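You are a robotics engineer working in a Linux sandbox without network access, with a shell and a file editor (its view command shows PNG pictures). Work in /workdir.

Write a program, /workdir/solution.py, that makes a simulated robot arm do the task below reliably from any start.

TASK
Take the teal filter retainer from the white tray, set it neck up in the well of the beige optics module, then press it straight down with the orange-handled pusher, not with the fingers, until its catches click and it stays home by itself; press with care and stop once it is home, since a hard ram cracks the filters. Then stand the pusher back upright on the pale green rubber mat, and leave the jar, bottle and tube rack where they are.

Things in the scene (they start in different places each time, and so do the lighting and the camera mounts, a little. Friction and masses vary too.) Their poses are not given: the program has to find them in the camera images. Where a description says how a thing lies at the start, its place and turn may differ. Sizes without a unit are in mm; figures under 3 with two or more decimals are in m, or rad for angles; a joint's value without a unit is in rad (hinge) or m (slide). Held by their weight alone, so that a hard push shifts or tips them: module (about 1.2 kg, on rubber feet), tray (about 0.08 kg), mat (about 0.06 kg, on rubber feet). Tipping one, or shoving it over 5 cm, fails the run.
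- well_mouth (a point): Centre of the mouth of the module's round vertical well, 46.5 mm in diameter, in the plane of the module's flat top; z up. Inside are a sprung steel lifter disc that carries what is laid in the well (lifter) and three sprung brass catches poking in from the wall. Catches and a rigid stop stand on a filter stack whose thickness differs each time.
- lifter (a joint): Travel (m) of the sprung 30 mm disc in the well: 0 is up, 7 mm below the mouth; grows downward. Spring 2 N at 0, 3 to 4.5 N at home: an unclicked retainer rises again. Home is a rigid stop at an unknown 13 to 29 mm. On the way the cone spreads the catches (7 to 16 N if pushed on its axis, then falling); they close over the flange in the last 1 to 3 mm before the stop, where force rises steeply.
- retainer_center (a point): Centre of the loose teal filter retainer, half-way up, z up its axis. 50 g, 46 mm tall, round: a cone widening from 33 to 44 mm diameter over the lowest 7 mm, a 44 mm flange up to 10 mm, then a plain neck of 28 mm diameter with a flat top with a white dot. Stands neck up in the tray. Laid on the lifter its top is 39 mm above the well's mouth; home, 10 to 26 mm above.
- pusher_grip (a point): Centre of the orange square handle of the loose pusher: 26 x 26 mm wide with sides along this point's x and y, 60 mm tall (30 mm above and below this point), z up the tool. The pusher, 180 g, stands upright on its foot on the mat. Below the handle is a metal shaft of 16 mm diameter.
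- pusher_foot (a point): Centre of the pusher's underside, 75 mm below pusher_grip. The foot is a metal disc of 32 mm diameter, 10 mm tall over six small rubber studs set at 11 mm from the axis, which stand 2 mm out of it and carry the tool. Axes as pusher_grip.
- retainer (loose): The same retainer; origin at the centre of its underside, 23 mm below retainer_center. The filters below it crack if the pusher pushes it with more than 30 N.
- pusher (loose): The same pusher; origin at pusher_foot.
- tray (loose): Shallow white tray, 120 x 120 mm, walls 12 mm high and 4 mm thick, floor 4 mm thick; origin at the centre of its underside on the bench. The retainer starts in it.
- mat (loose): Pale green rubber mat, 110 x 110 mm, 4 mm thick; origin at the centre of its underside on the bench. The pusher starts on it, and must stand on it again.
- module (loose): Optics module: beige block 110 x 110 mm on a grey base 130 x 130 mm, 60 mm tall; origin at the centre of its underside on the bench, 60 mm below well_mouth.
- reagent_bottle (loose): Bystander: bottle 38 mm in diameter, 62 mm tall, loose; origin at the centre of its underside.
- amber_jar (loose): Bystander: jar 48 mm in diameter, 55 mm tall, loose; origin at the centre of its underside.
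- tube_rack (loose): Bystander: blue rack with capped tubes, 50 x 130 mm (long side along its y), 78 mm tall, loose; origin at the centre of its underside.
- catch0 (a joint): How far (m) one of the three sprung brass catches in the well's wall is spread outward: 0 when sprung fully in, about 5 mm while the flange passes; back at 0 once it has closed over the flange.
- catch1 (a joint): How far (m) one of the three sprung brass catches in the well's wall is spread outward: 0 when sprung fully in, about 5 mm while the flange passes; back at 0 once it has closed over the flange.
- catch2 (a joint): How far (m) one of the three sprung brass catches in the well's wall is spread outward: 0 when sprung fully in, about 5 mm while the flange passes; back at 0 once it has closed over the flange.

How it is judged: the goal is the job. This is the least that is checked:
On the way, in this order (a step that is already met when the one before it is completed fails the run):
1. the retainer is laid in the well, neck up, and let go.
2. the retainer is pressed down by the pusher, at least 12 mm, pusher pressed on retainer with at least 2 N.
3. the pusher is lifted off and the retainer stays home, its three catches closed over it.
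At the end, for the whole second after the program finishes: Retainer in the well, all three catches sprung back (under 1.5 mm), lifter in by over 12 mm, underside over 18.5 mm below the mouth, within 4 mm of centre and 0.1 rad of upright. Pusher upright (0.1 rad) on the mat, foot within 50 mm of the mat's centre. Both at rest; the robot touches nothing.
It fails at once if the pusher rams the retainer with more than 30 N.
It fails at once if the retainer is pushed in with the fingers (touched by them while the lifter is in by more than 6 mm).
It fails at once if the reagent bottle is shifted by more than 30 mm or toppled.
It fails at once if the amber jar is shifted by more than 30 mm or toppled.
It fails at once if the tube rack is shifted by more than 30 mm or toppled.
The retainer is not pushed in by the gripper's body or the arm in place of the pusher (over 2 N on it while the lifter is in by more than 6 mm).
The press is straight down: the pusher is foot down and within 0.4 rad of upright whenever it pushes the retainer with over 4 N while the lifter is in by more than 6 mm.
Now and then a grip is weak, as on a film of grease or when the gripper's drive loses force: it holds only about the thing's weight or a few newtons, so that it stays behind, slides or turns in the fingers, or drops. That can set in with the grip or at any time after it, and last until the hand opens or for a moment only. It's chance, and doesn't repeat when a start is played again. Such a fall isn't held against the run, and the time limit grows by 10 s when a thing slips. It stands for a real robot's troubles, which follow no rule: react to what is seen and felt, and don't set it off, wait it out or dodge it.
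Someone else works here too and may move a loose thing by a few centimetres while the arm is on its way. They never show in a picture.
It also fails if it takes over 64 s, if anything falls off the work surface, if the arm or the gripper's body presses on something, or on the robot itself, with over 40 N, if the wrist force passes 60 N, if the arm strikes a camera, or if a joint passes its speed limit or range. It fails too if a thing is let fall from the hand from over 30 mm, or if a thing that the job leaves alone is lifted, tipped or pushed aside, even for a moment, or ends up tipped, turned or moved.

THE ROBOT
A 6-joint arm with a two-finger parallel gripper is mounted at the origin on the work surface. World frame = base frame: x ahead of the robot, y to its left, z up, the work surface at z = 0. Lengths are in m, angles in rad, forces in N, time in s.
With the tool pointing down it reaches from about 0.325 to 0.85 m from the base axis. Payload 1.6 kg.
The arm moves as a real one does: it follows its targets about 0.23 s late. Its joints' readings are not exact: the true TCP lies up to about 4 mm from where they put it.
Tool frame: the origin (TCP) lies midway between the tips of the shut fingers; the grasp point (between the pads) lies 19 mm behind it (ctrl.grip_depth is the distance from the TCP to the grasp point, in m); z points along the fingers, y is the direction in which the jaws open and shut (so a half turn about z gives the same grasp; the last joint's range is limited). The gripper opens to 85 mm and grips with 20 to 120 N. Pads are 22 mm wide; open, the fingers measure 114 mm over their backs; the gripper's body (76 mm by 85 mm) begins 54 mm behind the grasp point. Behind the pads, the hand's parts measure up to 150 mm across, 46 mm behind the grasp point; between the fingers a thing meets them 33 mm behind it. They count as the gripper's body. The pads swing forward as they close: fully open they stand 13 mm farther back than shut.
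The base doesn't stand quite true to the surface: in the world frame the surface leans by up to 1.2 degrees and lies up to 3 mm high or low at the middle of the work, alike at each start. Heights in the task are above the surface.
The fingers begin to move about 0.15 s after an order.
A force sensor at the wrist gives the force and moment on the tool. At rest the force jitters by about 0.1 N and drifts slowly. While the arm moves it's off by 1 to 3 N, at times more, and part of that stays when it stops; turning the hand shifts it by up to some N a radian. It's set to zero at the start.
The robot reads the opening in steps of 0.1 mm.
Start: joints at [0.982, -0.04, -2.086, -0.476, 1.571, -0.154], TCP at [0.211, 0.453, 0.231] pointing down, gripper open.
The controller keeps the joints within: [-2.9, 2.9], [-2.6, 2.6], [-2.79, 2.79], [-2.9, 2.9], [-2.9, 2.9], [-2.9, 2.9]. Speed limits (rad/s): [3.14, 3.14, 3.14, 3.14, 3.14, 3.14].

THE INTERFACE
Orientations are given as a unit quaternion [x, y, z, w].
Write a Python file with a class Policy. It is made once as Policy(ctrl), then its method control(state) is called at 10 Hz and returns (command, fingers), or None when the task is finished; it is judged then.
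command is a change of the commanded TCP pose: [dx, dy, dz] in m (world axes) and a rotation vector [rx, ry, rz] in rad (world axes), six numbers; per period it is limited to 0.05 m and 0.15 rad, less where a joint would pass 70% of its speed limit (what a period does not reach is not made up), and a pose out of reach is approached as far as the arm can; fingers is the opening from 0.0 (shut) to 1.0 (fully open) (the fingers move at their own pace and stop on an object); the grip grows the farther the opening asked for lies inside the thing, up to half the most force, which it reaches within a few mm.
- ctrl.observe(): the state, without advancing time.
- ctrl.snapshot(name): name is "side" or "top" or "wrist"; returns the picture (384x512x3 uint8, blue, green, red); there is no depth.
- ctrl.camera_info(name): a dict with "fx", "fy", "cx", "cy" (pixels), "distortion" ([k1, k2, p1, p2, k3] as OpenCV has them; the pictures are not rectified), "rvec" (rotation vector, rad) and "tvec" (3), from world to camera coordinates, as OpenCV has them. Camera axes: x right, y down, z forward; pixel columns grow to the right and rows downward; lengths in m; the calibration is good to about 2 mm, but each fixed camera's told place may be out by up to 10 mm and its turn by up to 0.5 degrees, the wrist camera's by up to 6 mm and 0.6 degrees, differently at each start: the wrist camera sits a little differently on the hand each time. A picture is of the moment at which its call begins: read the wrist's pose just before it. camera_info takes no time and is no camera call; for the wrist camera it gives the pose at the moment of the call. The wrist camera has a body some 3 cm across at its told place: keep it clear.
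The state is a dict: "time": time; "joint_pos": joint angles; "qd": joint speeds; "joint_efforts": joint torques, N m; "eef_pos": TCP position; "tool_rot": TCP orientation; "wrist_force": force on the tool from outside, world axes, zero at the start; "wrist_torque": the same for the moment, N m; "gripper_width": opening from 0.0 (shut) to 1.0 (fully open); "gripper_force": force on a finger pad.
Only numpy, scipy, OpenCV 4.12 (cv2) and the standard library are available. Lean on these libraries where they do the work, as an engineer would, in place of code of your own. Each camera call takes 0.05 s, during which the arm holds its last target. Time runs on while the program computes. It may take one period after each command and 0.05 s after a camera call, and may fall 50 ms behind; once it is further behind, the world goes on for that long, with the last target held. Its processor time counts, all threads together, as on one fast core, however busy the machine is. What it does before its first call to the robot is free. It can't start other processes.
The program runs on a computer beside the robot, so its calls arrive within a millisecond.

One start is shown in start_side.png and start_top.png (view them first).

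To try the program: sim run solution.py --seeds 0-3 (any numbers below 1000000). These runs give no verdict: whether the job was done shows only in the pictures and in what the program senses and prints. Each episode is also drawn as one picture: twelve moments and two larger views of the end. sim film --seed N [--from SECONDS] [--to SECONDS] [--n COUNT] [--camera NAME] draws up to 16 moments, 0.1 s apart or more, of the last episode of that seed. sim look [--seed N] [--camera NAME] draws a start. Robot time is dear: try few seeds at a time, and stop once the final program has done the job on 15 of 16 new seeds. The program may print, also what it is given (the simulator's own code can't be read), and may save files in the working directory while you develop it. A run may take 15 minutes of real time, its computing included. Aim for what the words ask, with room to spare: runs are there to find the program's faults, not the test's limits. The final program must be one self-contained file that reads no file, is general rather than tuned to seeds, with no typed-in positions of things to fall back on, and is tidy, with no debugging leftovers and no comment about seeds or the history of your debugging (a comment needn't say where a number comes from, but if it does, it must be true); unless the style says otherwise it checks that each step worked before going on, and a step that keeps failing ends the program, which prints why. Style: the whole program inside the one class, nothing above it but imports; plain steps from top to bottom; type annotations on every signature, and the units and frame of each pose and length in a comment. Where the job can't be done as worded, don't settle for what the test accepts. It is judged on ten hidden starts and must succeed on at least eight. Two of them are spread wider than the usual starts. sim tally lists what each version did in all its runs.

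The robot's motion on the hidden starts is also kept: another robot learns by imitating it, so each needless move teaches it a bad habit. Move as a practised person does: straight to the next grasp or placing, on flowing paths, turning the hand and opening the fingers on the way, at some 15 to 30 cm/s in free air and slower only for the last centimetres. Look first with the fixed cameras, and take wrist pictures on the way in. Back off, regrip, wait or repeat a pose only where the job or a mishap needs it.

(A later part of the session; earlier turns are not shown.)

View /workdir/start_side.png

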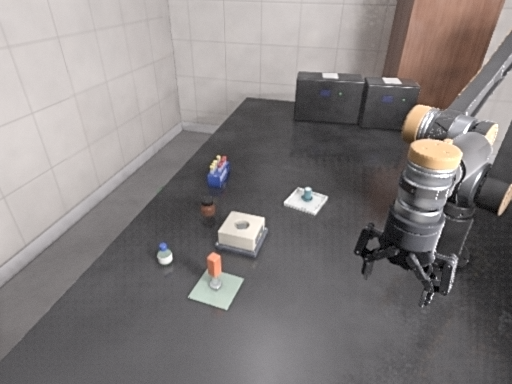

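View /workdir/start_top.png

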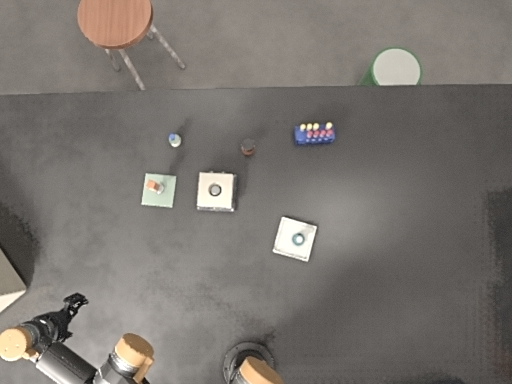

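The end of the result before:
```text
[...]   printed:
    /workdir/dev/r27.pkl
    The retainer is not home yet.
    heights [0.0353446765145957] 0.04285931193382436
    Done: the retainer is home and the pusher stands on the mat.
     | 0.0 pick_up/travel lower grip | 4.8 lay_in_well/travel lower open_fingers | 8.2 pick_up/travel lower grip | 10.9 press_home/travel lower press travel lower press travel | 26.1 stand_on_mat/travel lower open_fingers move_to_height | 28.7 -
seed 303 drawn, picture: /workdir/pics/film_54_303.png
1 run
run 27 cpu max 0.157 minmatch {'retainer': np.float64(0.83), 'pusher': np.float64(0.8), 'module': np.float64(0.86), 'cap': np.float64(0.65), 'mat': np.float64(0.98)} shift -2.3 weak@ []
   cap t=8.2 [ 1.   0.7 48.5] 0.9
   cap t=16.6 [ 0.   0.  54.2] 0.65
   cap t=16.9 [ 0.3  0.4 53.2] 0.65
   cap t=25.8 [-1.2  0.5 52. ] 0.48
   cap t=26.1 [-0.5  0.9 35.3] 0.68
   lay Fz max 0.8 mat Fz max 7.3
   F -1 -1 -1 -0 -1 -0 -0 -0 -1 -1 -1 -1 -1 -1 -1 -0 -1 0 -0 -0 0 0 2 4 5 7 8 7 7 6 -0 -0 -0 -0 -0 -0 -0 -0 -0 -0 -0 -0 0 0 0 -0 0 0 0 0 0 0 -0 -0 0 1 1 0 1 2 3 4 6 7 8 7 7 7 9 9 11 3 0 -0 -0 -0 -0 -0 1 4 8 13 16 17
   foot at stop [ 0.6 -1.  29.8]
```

```bash
cd /workdir && md5sum solution.py && sim run solution.py --seeds 400-404 | grep -v drawn
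```

```text
1b29e5551e33c5b5c36a7d703440dfe4  solution.py
seed 400: ran (19.66 s, 0.06 s of it while the program computed)
  peaks (forces smoothed over 0.04 s; joint_speed as a share of its limit): {'wrist_N': 15.02, 'joint_speed': 0.4}
  printed:
    Done: the retainer is home and the pusher stands on the mat.
seed 401: ran (22.79 s, 0.09 s of it while the program computed)
  peaks (forces smoothed over 0.04 s; joint_speed as a share of its limit): {'wrist_N': 14.17, 'joint_speed': 0.31}; upsets: ['module was moved 19 mm at 5.0 s']
  printed:
    The pusher moved in the fingers.
    The pusher slipped out of the fingers.
    Done: the retainer is home and the pusher stands on the mat.
seed 402: ran (27.25 s, 0.6 s of it while the program computed)
  peaks (forces smoothed over 0.04 s; joint_speed as a share of its limit): {'wrist_N': 18.2, 'joint_speed': 0.48}; upsets: ['module was moved 20 mm at 1.7 s']
  printed:
    The retainer slipped out of the fingers.
    The retainer slipped out of the fingers.
    Done: the retainer is home and the pusher stands on the mat.
seed 403: ran (19.03 s, 0.08 s of it while the program computed)
  peaks (forces smoothed over 0.04 s; joint_speed as a share of its limit): {'wrist_N': 13.71, 'joint_speed': 0.23}; upsets: ['module was moved 28 mm at 2.2 s']
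  printed:
    Done: the retainer is home and the pusher stands on the mat.
seed 404: ran (19.97 s, 0.42 s of it while the program computed)
  peaks (forces smoothed over 0.04 s; joint_speed as a share of its limit): {'wrist_N': 17.09, 'joint_speed': 0.23}; upsets: ['module was moved 27 mm at 3.7 s']
  printed:
    Done: the retainer is home and the pusher stands on the mat.
5 run
```

```bash
cd /workdir && sim run solution.py --seeds 405-410 | grep -v drawn; sim tally | tail -1
```

```text
seed 405: ran (20.17 s, 0.42 s of it while the program computed)
  peaks (forces smoothed over 0.04 s; joint_speed as a share of its limit): {'wrist_N': 13.33, 'joint_speed': 0.35}
  printed:
    Done: the retainer is home and the pusher stands on the mat.
seed 406: ran (20.32 s, 0.23 s of it while the program computed)
  peaks (forces smoothed over 0.04 s; joint_speed as a share of its limit): {'wrist_N': 15.03, 'joint_speed': 0.25}
  printed:
    Done: the retainer is home and the pusher stands on the mat.
seed 407: ran (17.75 s, 0.15 s of it while the program computed)
  peaks (forces smoothed over 0.04 s; joint_speed as a share of its limit): {'wrist_N': 14.43, 'joint_speed': 0.48}
  printed:
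    Done: the retainer is home and the pusher stands on the mat.
seed 408: ran (20.37 s, 0.07 s of it while the program computed)
  peaks (forces smoothed over 0.04 s; joint_speed as a share of its limit): {'wrist_N': 22.68, 'joint_speed': 0.41}; upsets: ['module was moved 26 mm at 1.7 s']
  printed:
    Done: the retainer is home and the pusher stands on the mat.
seed 409: ran (20.17 s, 0.07 s of it while the program computed)
  peaks (forces smoothed over 0.04 s; joint_speed as a share of its limit): {'wrist_N': 13.83, 'joint_speed': 0.33}
  printed:
    Done: the retainer is home and the pusher stands on the mat.
seed 410: ran (18.79 s, 0.14 s of it while the program computed)
  peaks (forces smoothed over 0.04 s; joint_speed as a share of its limit): {'wrist_N': 15.78, 'joint_speed': 0.35}
  printed:
    Done: the retainer is home and the pusher stands on the mat.
6 run
version 16, solution.py as it stands: 11 runs, on seeds 400-410; peak wrist force 23 N, highest fall 3 mm, largest shift of a thing to be left alone 0 mm
```

```bash
cd /workdir && sim run solution.py --seeds 411-415 | grep -v drawn; sim tally | tail -7
```

```text
seed 411: ran (22.13 s, 0.13 s of it while the program computed)
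  peaks (forces smoothed over 0.04 s; joint_speed as a share of its limit): {'wrist_N': 17.6, 'joint_speed': 0.29}; upsets: ['module was moved 29 mm at 1.7 s']
  printed:
    The pusher moved in the fingers.
    Done: the retainer is home and the pusher stands on the mat.
seed 412: ran (22.48 s, 0.18 s of it while the program computed)
  peaks (forces smoothed over 0.04 s; joint_speed as a share of its limit): {'wrist_N': 15.82, 'joint_speed': 0.24}
  printed:
    Done: the retainer is home and the pusher stands on the mat.
seed 413: ran (21.11 s, 0.21 s of it while the program computed)
  peaks (forces smoothed over 0.04 s; joint_speed as a share of its limit): {'wrist_N': 15.34, 'joint_speed': 0.45}; upsets: ['module was moved 29 mm at 1.9 s']
  printed:
    Done: the retainer is home and the pusher stands on the mat.
seed 414: ran (19.15 s)
  peaks (forces smoothed over 0.04 s; joint_speed as a share of its limit): {'wrist_N': 13.77, 'joint_speed': 0.45}
  printed:
    Done: the retainer is home and the pusher stands on the mat.
seed 415: ran (20.34 s, 0.09 s of it while the program computed)
  peaks (forces smoothed over 0.04 s; joint_speed as a share of its limit): {'wrist_N': 15.03, 'joint_speed': 0.26}
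  printed:
    Done: the retainer is home and the pusher stands on the mat.
5 run
version 10, dev/logged2.py: 1 runs, on seeds 10; peak wrist force 16 N, highest fall 89 mm, largest shift of a thing to be left alone 0 mm
version 11, solution.py: 16 runs, on seeds 100-115; peak wrist force 17 N, highest fall 5 mm, largest shift of a thing to be left alone 0 mm
version 12, dev/probe.py: 1 runs, on seeds 112; peak wrist force 0 N, highest fall 0 mm, largest shift of a thing to be left alone 0 mm
version 13, solution.py: 5 runs, on seeds 112,300-303; peak wrist force 24 N, highest fall 2 mm, largest shift of a thing to be left alone 0 mm
version 14, dev/logged.py: 1 runs, on seeds 303; peak wrist force 18 N, highest fall 1 mm, largest shift of a thing to be left alone 0 mm
version 15, dev/logged.py: 1 runs, on seeds 303; peak wrist force 17 N, highest fall 1 mm, largest shift of a thing to be left alone 0 mm
version 16, solution.py as it stands: 16 runs, on seeds 400-415; peak wrist force 23 N, highest fall 3 mm, largest shift of a thing to be left alone 0 mm
```

```bash
cd /workdir && cat > dev/mont.py <<'E'
import glob,cv2,numpy as np,subprocess
T={400:19.66,401:22.79,402:27.25,403:19.03,404:19.97,405:20.17,406:20.32,407:17.75,408:20.37,409:20.17,410:18.79,411:22.13,412:22.48,413:21.11,414:19.15,415:20.34}
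L=[];W=[]
for s,t in T.items():
    im=cv2.resize(cv2.imread(glob.glob(f'pics/film_*_{s}.png')[0])[675:],(480,180),interpolation=cv2.INTER_AREA);cv2.putText(im,str(s),(5,170),0,.6,(0,255,255),2);L.append(im)
    f=subprocess.run(f'sim film --seed {s} --from {t-5.0:.1f} --to {t-3.5:.1f} --n 6 --camera wrist',shell=True,capture_output=True,text=True).stdout.split()[-1]
    w=cv2.imread(f);print(s,w.shape);W.append(f)
cv2.imwrite('dev/a.png',np.vstack([np.hstack(L[i:i+4]) for i in range(0,16,4)]))
open('dev/W.txt','w').write('\n'.join(W))
E
python3 dev/mont.py
```

View /workdir/dev/a.png

```text
400 (600, 1200, 3)
401 (600, 1200, 3)
402 (600, 1200, 3)
403 (600, 1200, 3)
404 (600, 1200, 3)
405 (600, 1200, 3)
406 (600, 1200, 3)
407 (600, 1200, 3)
408 (600, 1200, 3)
409 (600, 1200, 3)
410 (600, 1200, 3)
411 (600, 1200, 3)
412 (600, 1200, 3)
413 (600, 1200, 3)
414 (600, 1200, 3)
415 (600, 1200, 3)
```

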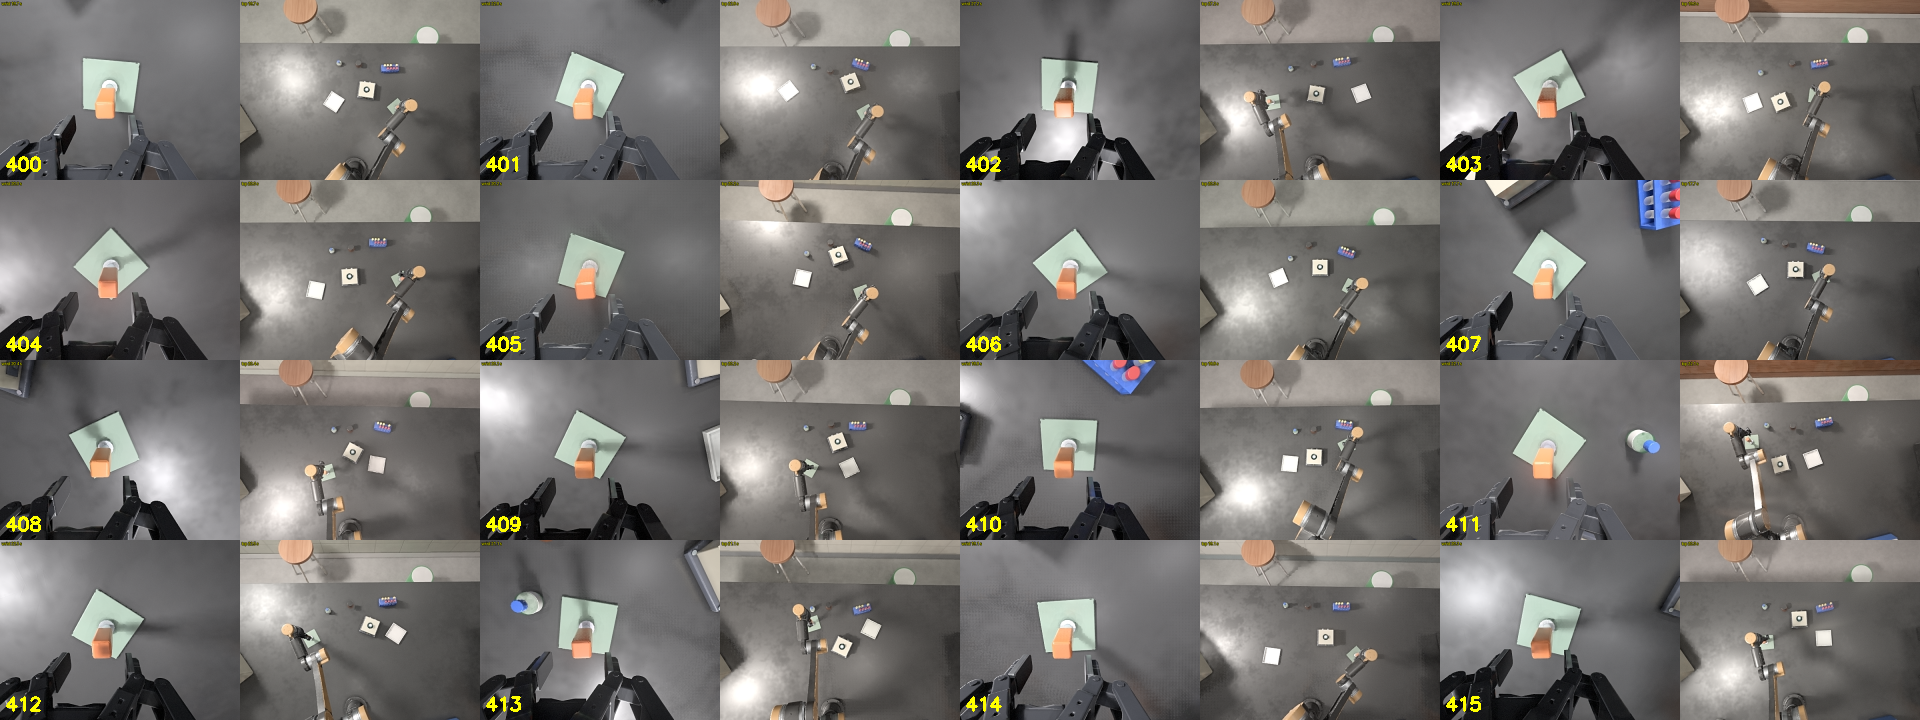

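```bash
cd /workdir && cat > dev/mont2.py <<'E'
import glob,cv2,numpy as np,subprocess
T={400:19.66,401:22.79,402:27.25,403:19.03,404:19.97,405:20.17,406:20.32,407:17.75,408:20.37,409:20.17,410:18.79,411:22.13,412:22.48,413:21.11,414:19.15,415:20.34}
L=[]
def shot(s,a,b):
    f=subprocess.run(f'sim film --seed {s} --from {a:.1f} --to {b:.1f} --n 2 --camera side',shell=True,capture_output=True,text=True).stdout.split()[-1]
    w=cv2.imread(f);h=w.shape[0];W=h*4//3;return w[:,:W],w[:,W:2*W]
for s,t in T.items():
    out=[]
    A=shot(s,t-10.6,t-2.9);B=shot(s,t-9.9,t-.1)
    best=None
    for im in (*A,*B):
        b,g,r=cv2.split(im.astype(np.float32));teal=cv2.GaussianBlur(np.maximum(np.minimum(g,b)-r-abs(b-g),0),(0,0),3);_,m,_,l=cv2.minMaxLoc(teal)
        if best is None or m>best[0]:best=m,l
    x,y=best[1]
    for im in (A[0],A[1],B[1]): out.append(cv2.resize(im[y-28:y+36,x-32:x+32],(160,160),interpolation=cv2.INTER_CUBIC))
    im=np.hstack(out);cv2.putText(im,str(s),(5,15),0,.5,(0,255,255),2);im[:,-3:]=255;L.append(im)
cv2.imwrite('dev/a.png',np.vstack([np.hstack(L[i:i+4]) for i in range(0,16,4)]))
E
python3 dev/mont2.py; sim film --seed 411 --from 9 --to 18 --n 16 --camera wrist
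```

View /workdir/dev/a.png

```text
picture: /workdir/pics/part_53_411.png
```

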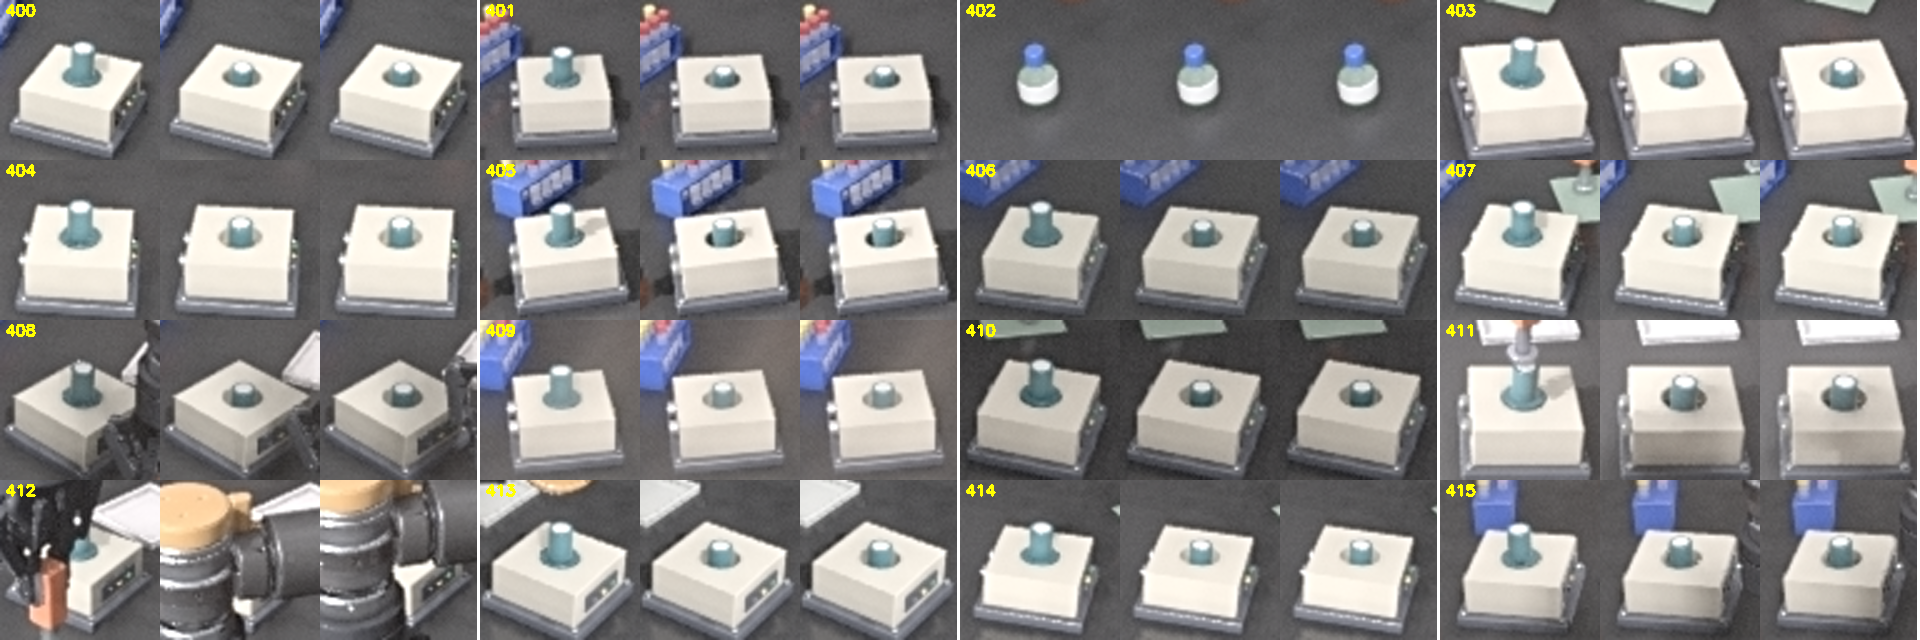

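```bash
cd /workdir && cat > dev/mont3.py <<'E'
import cv2,numpy as np,subprocess
def film(s,a,b,n,c='wrist'):
    return cv2.imread(subprocess.run(f'sim film --seed {s} --from {a} --to {b} --n {n} --camera {c}',shell=True,capture_output=True,text=True).stdout.split()[-1])
cv2.imwrite('dev/a.png',np.vstack([film(402,22.4,23.4,6),film(412,17.8,18.8,6)]))
cv2.imwrite('dev/b.png',np.hstack([film(402,4,13,16),film(401,8,14,16)]))
E
python3 dev/mont3.py
```

View /workdir/dev/a.png

View /workdir/dev/b.png

View /workdir/pics/part_53_411.png

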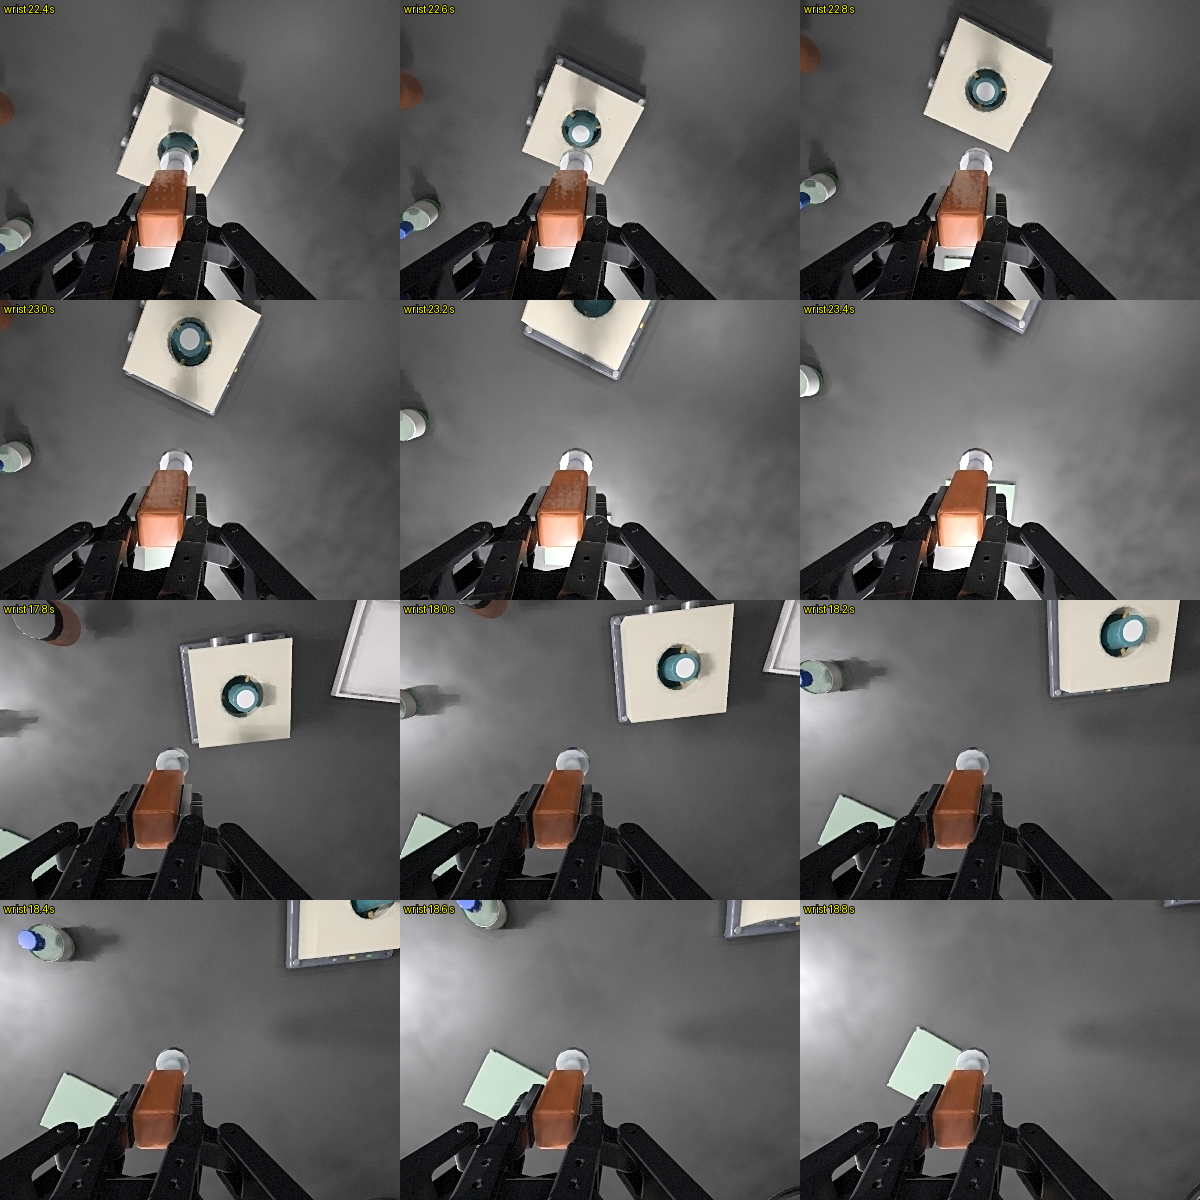

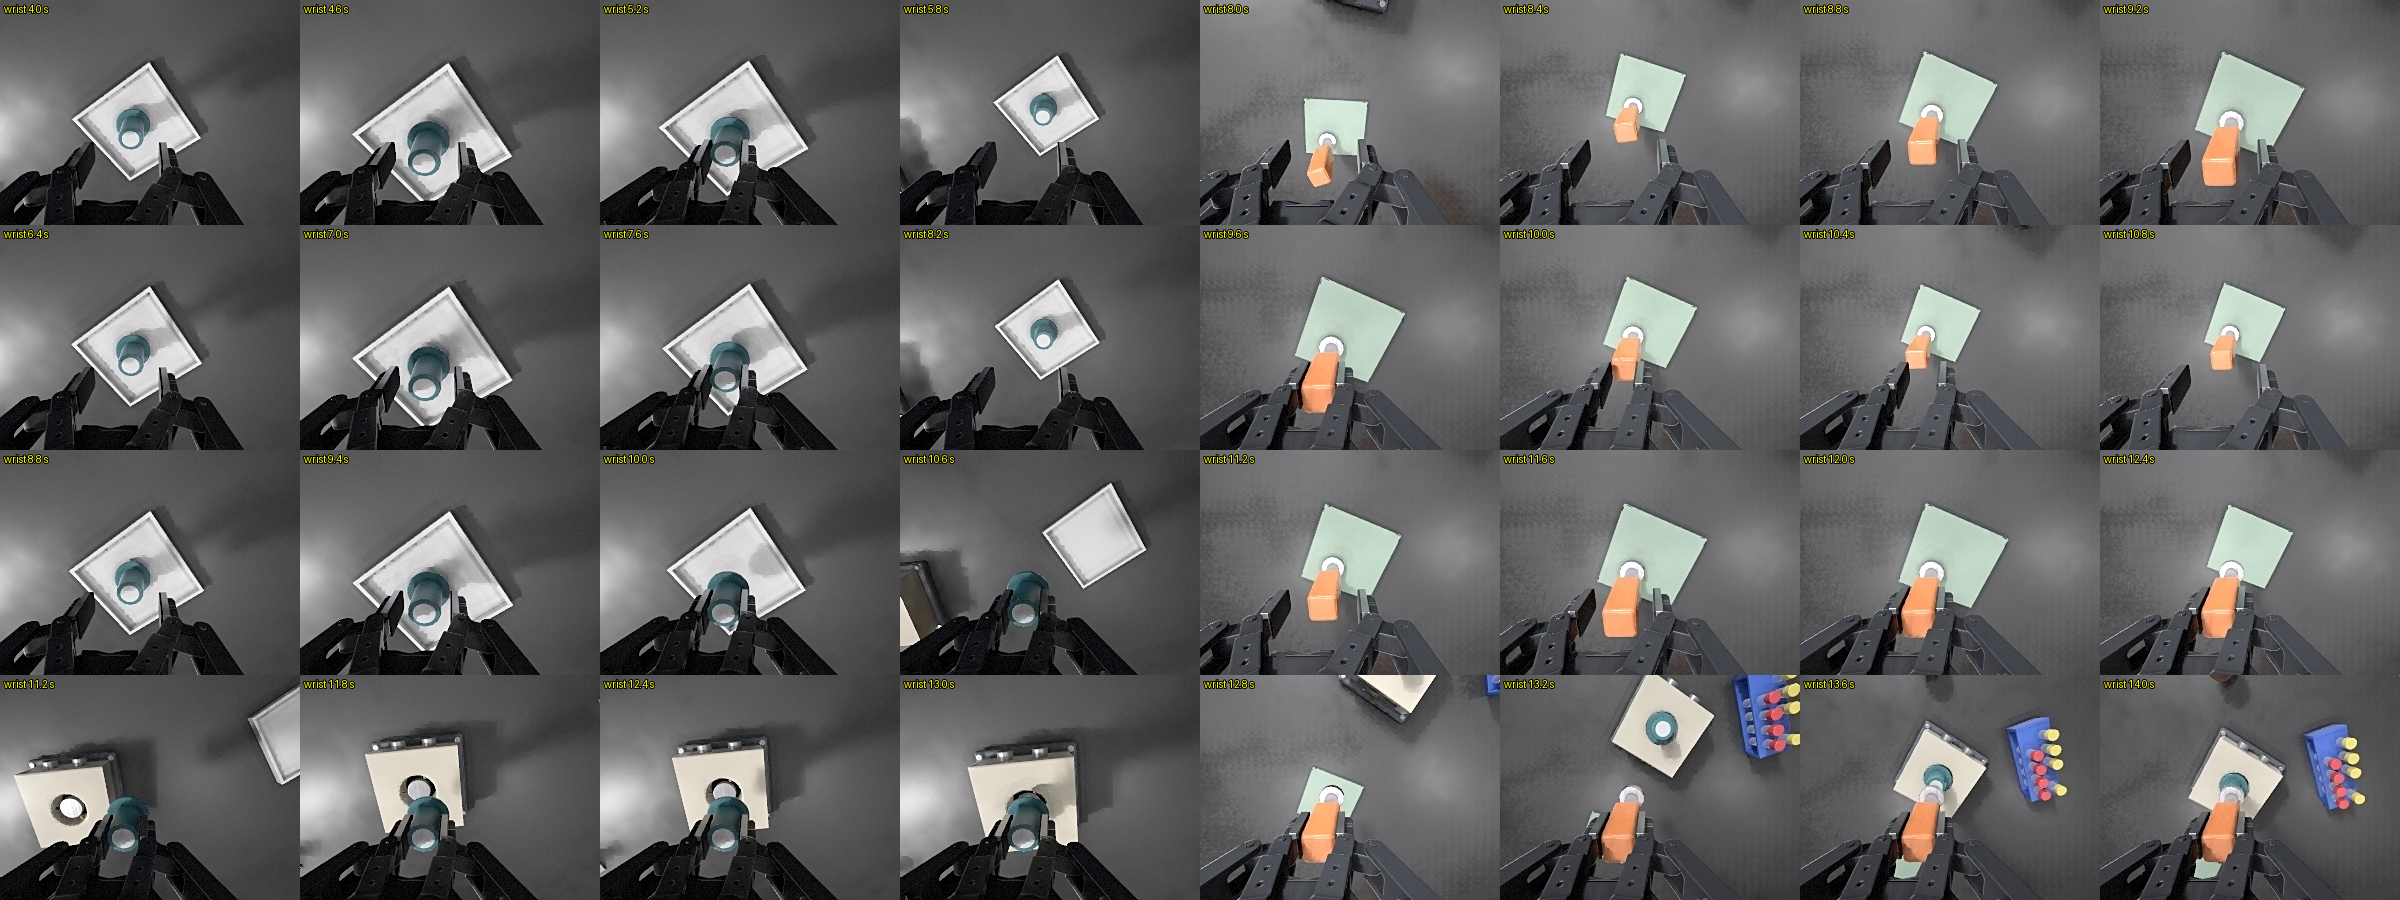

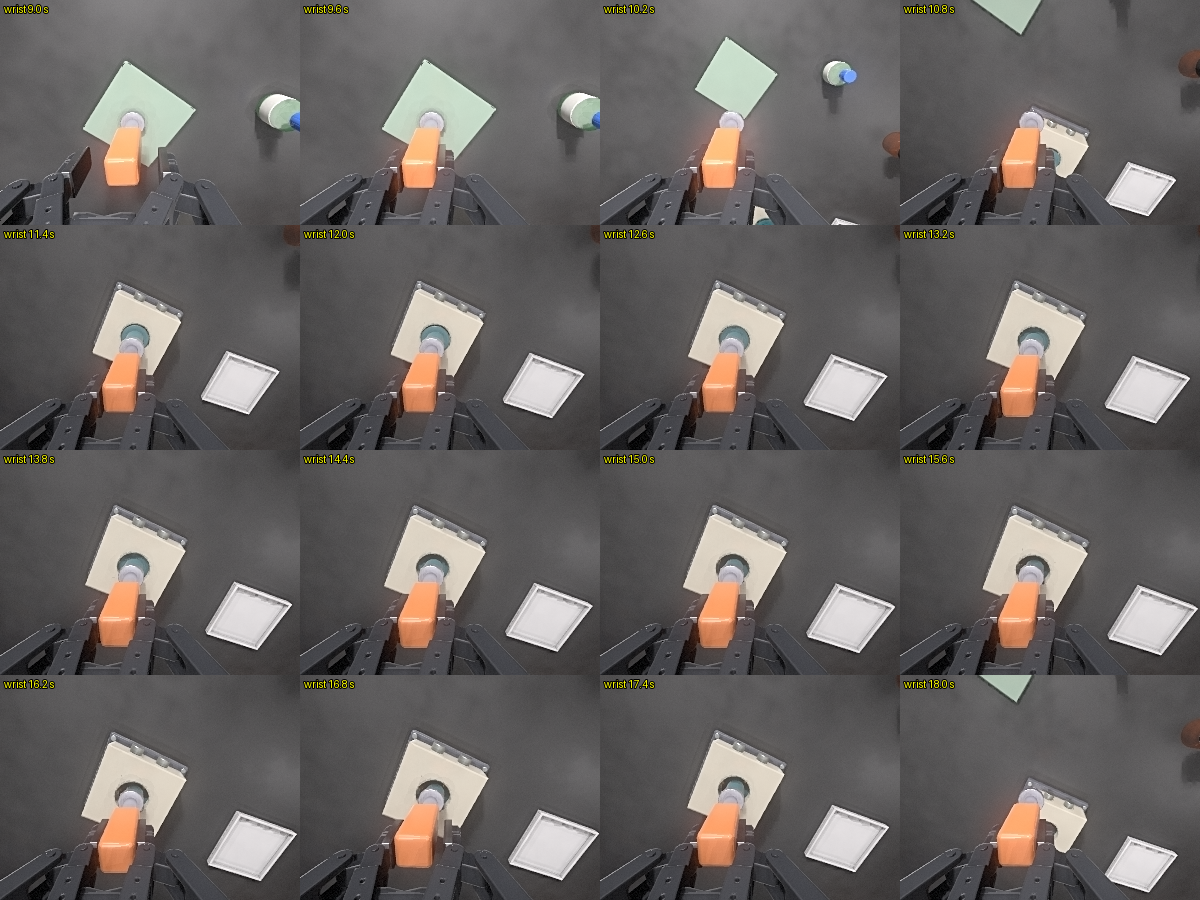

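```bash
cd /workdir && md5sum solution.py && python3 - <<'E'
import ast,re
s=open('solution.py').read();t=ast.parse(s)
print([type(n).__name__ for n in t.body])
F=[n for n in ast.walk(t) if isinstance(n,ast.FunctionDef)]
print('unannotated',[f.name for f in F if f.returns is None or any(a.annotation is None and a.arg!='self' for a in f.args.args)])
print('unused',[f.name for f in F if len(re.findall(r'\b'+f.name+r'\b',s))<2],[c for c in re.findall(r'^    ([A-Z_]+) =',s,re.M) if s.count(c)<2])
print(re.findall(r'(?i)seed|debug|todo|\bopen\(|pickle',s),len(s.splitlines()))
E
```

```text
1b29e5551e33c5b5c36a7d703440dfe4  solution.py
['ImportFrom', 'ImportFrom', 'ImportFrom', 'ImportFrom', 'ImportFrom', 'Import', 'Import', 'ImportFrom', 'ClassDef']
unannotated []
unused ['__init__'] []
[] 919
```

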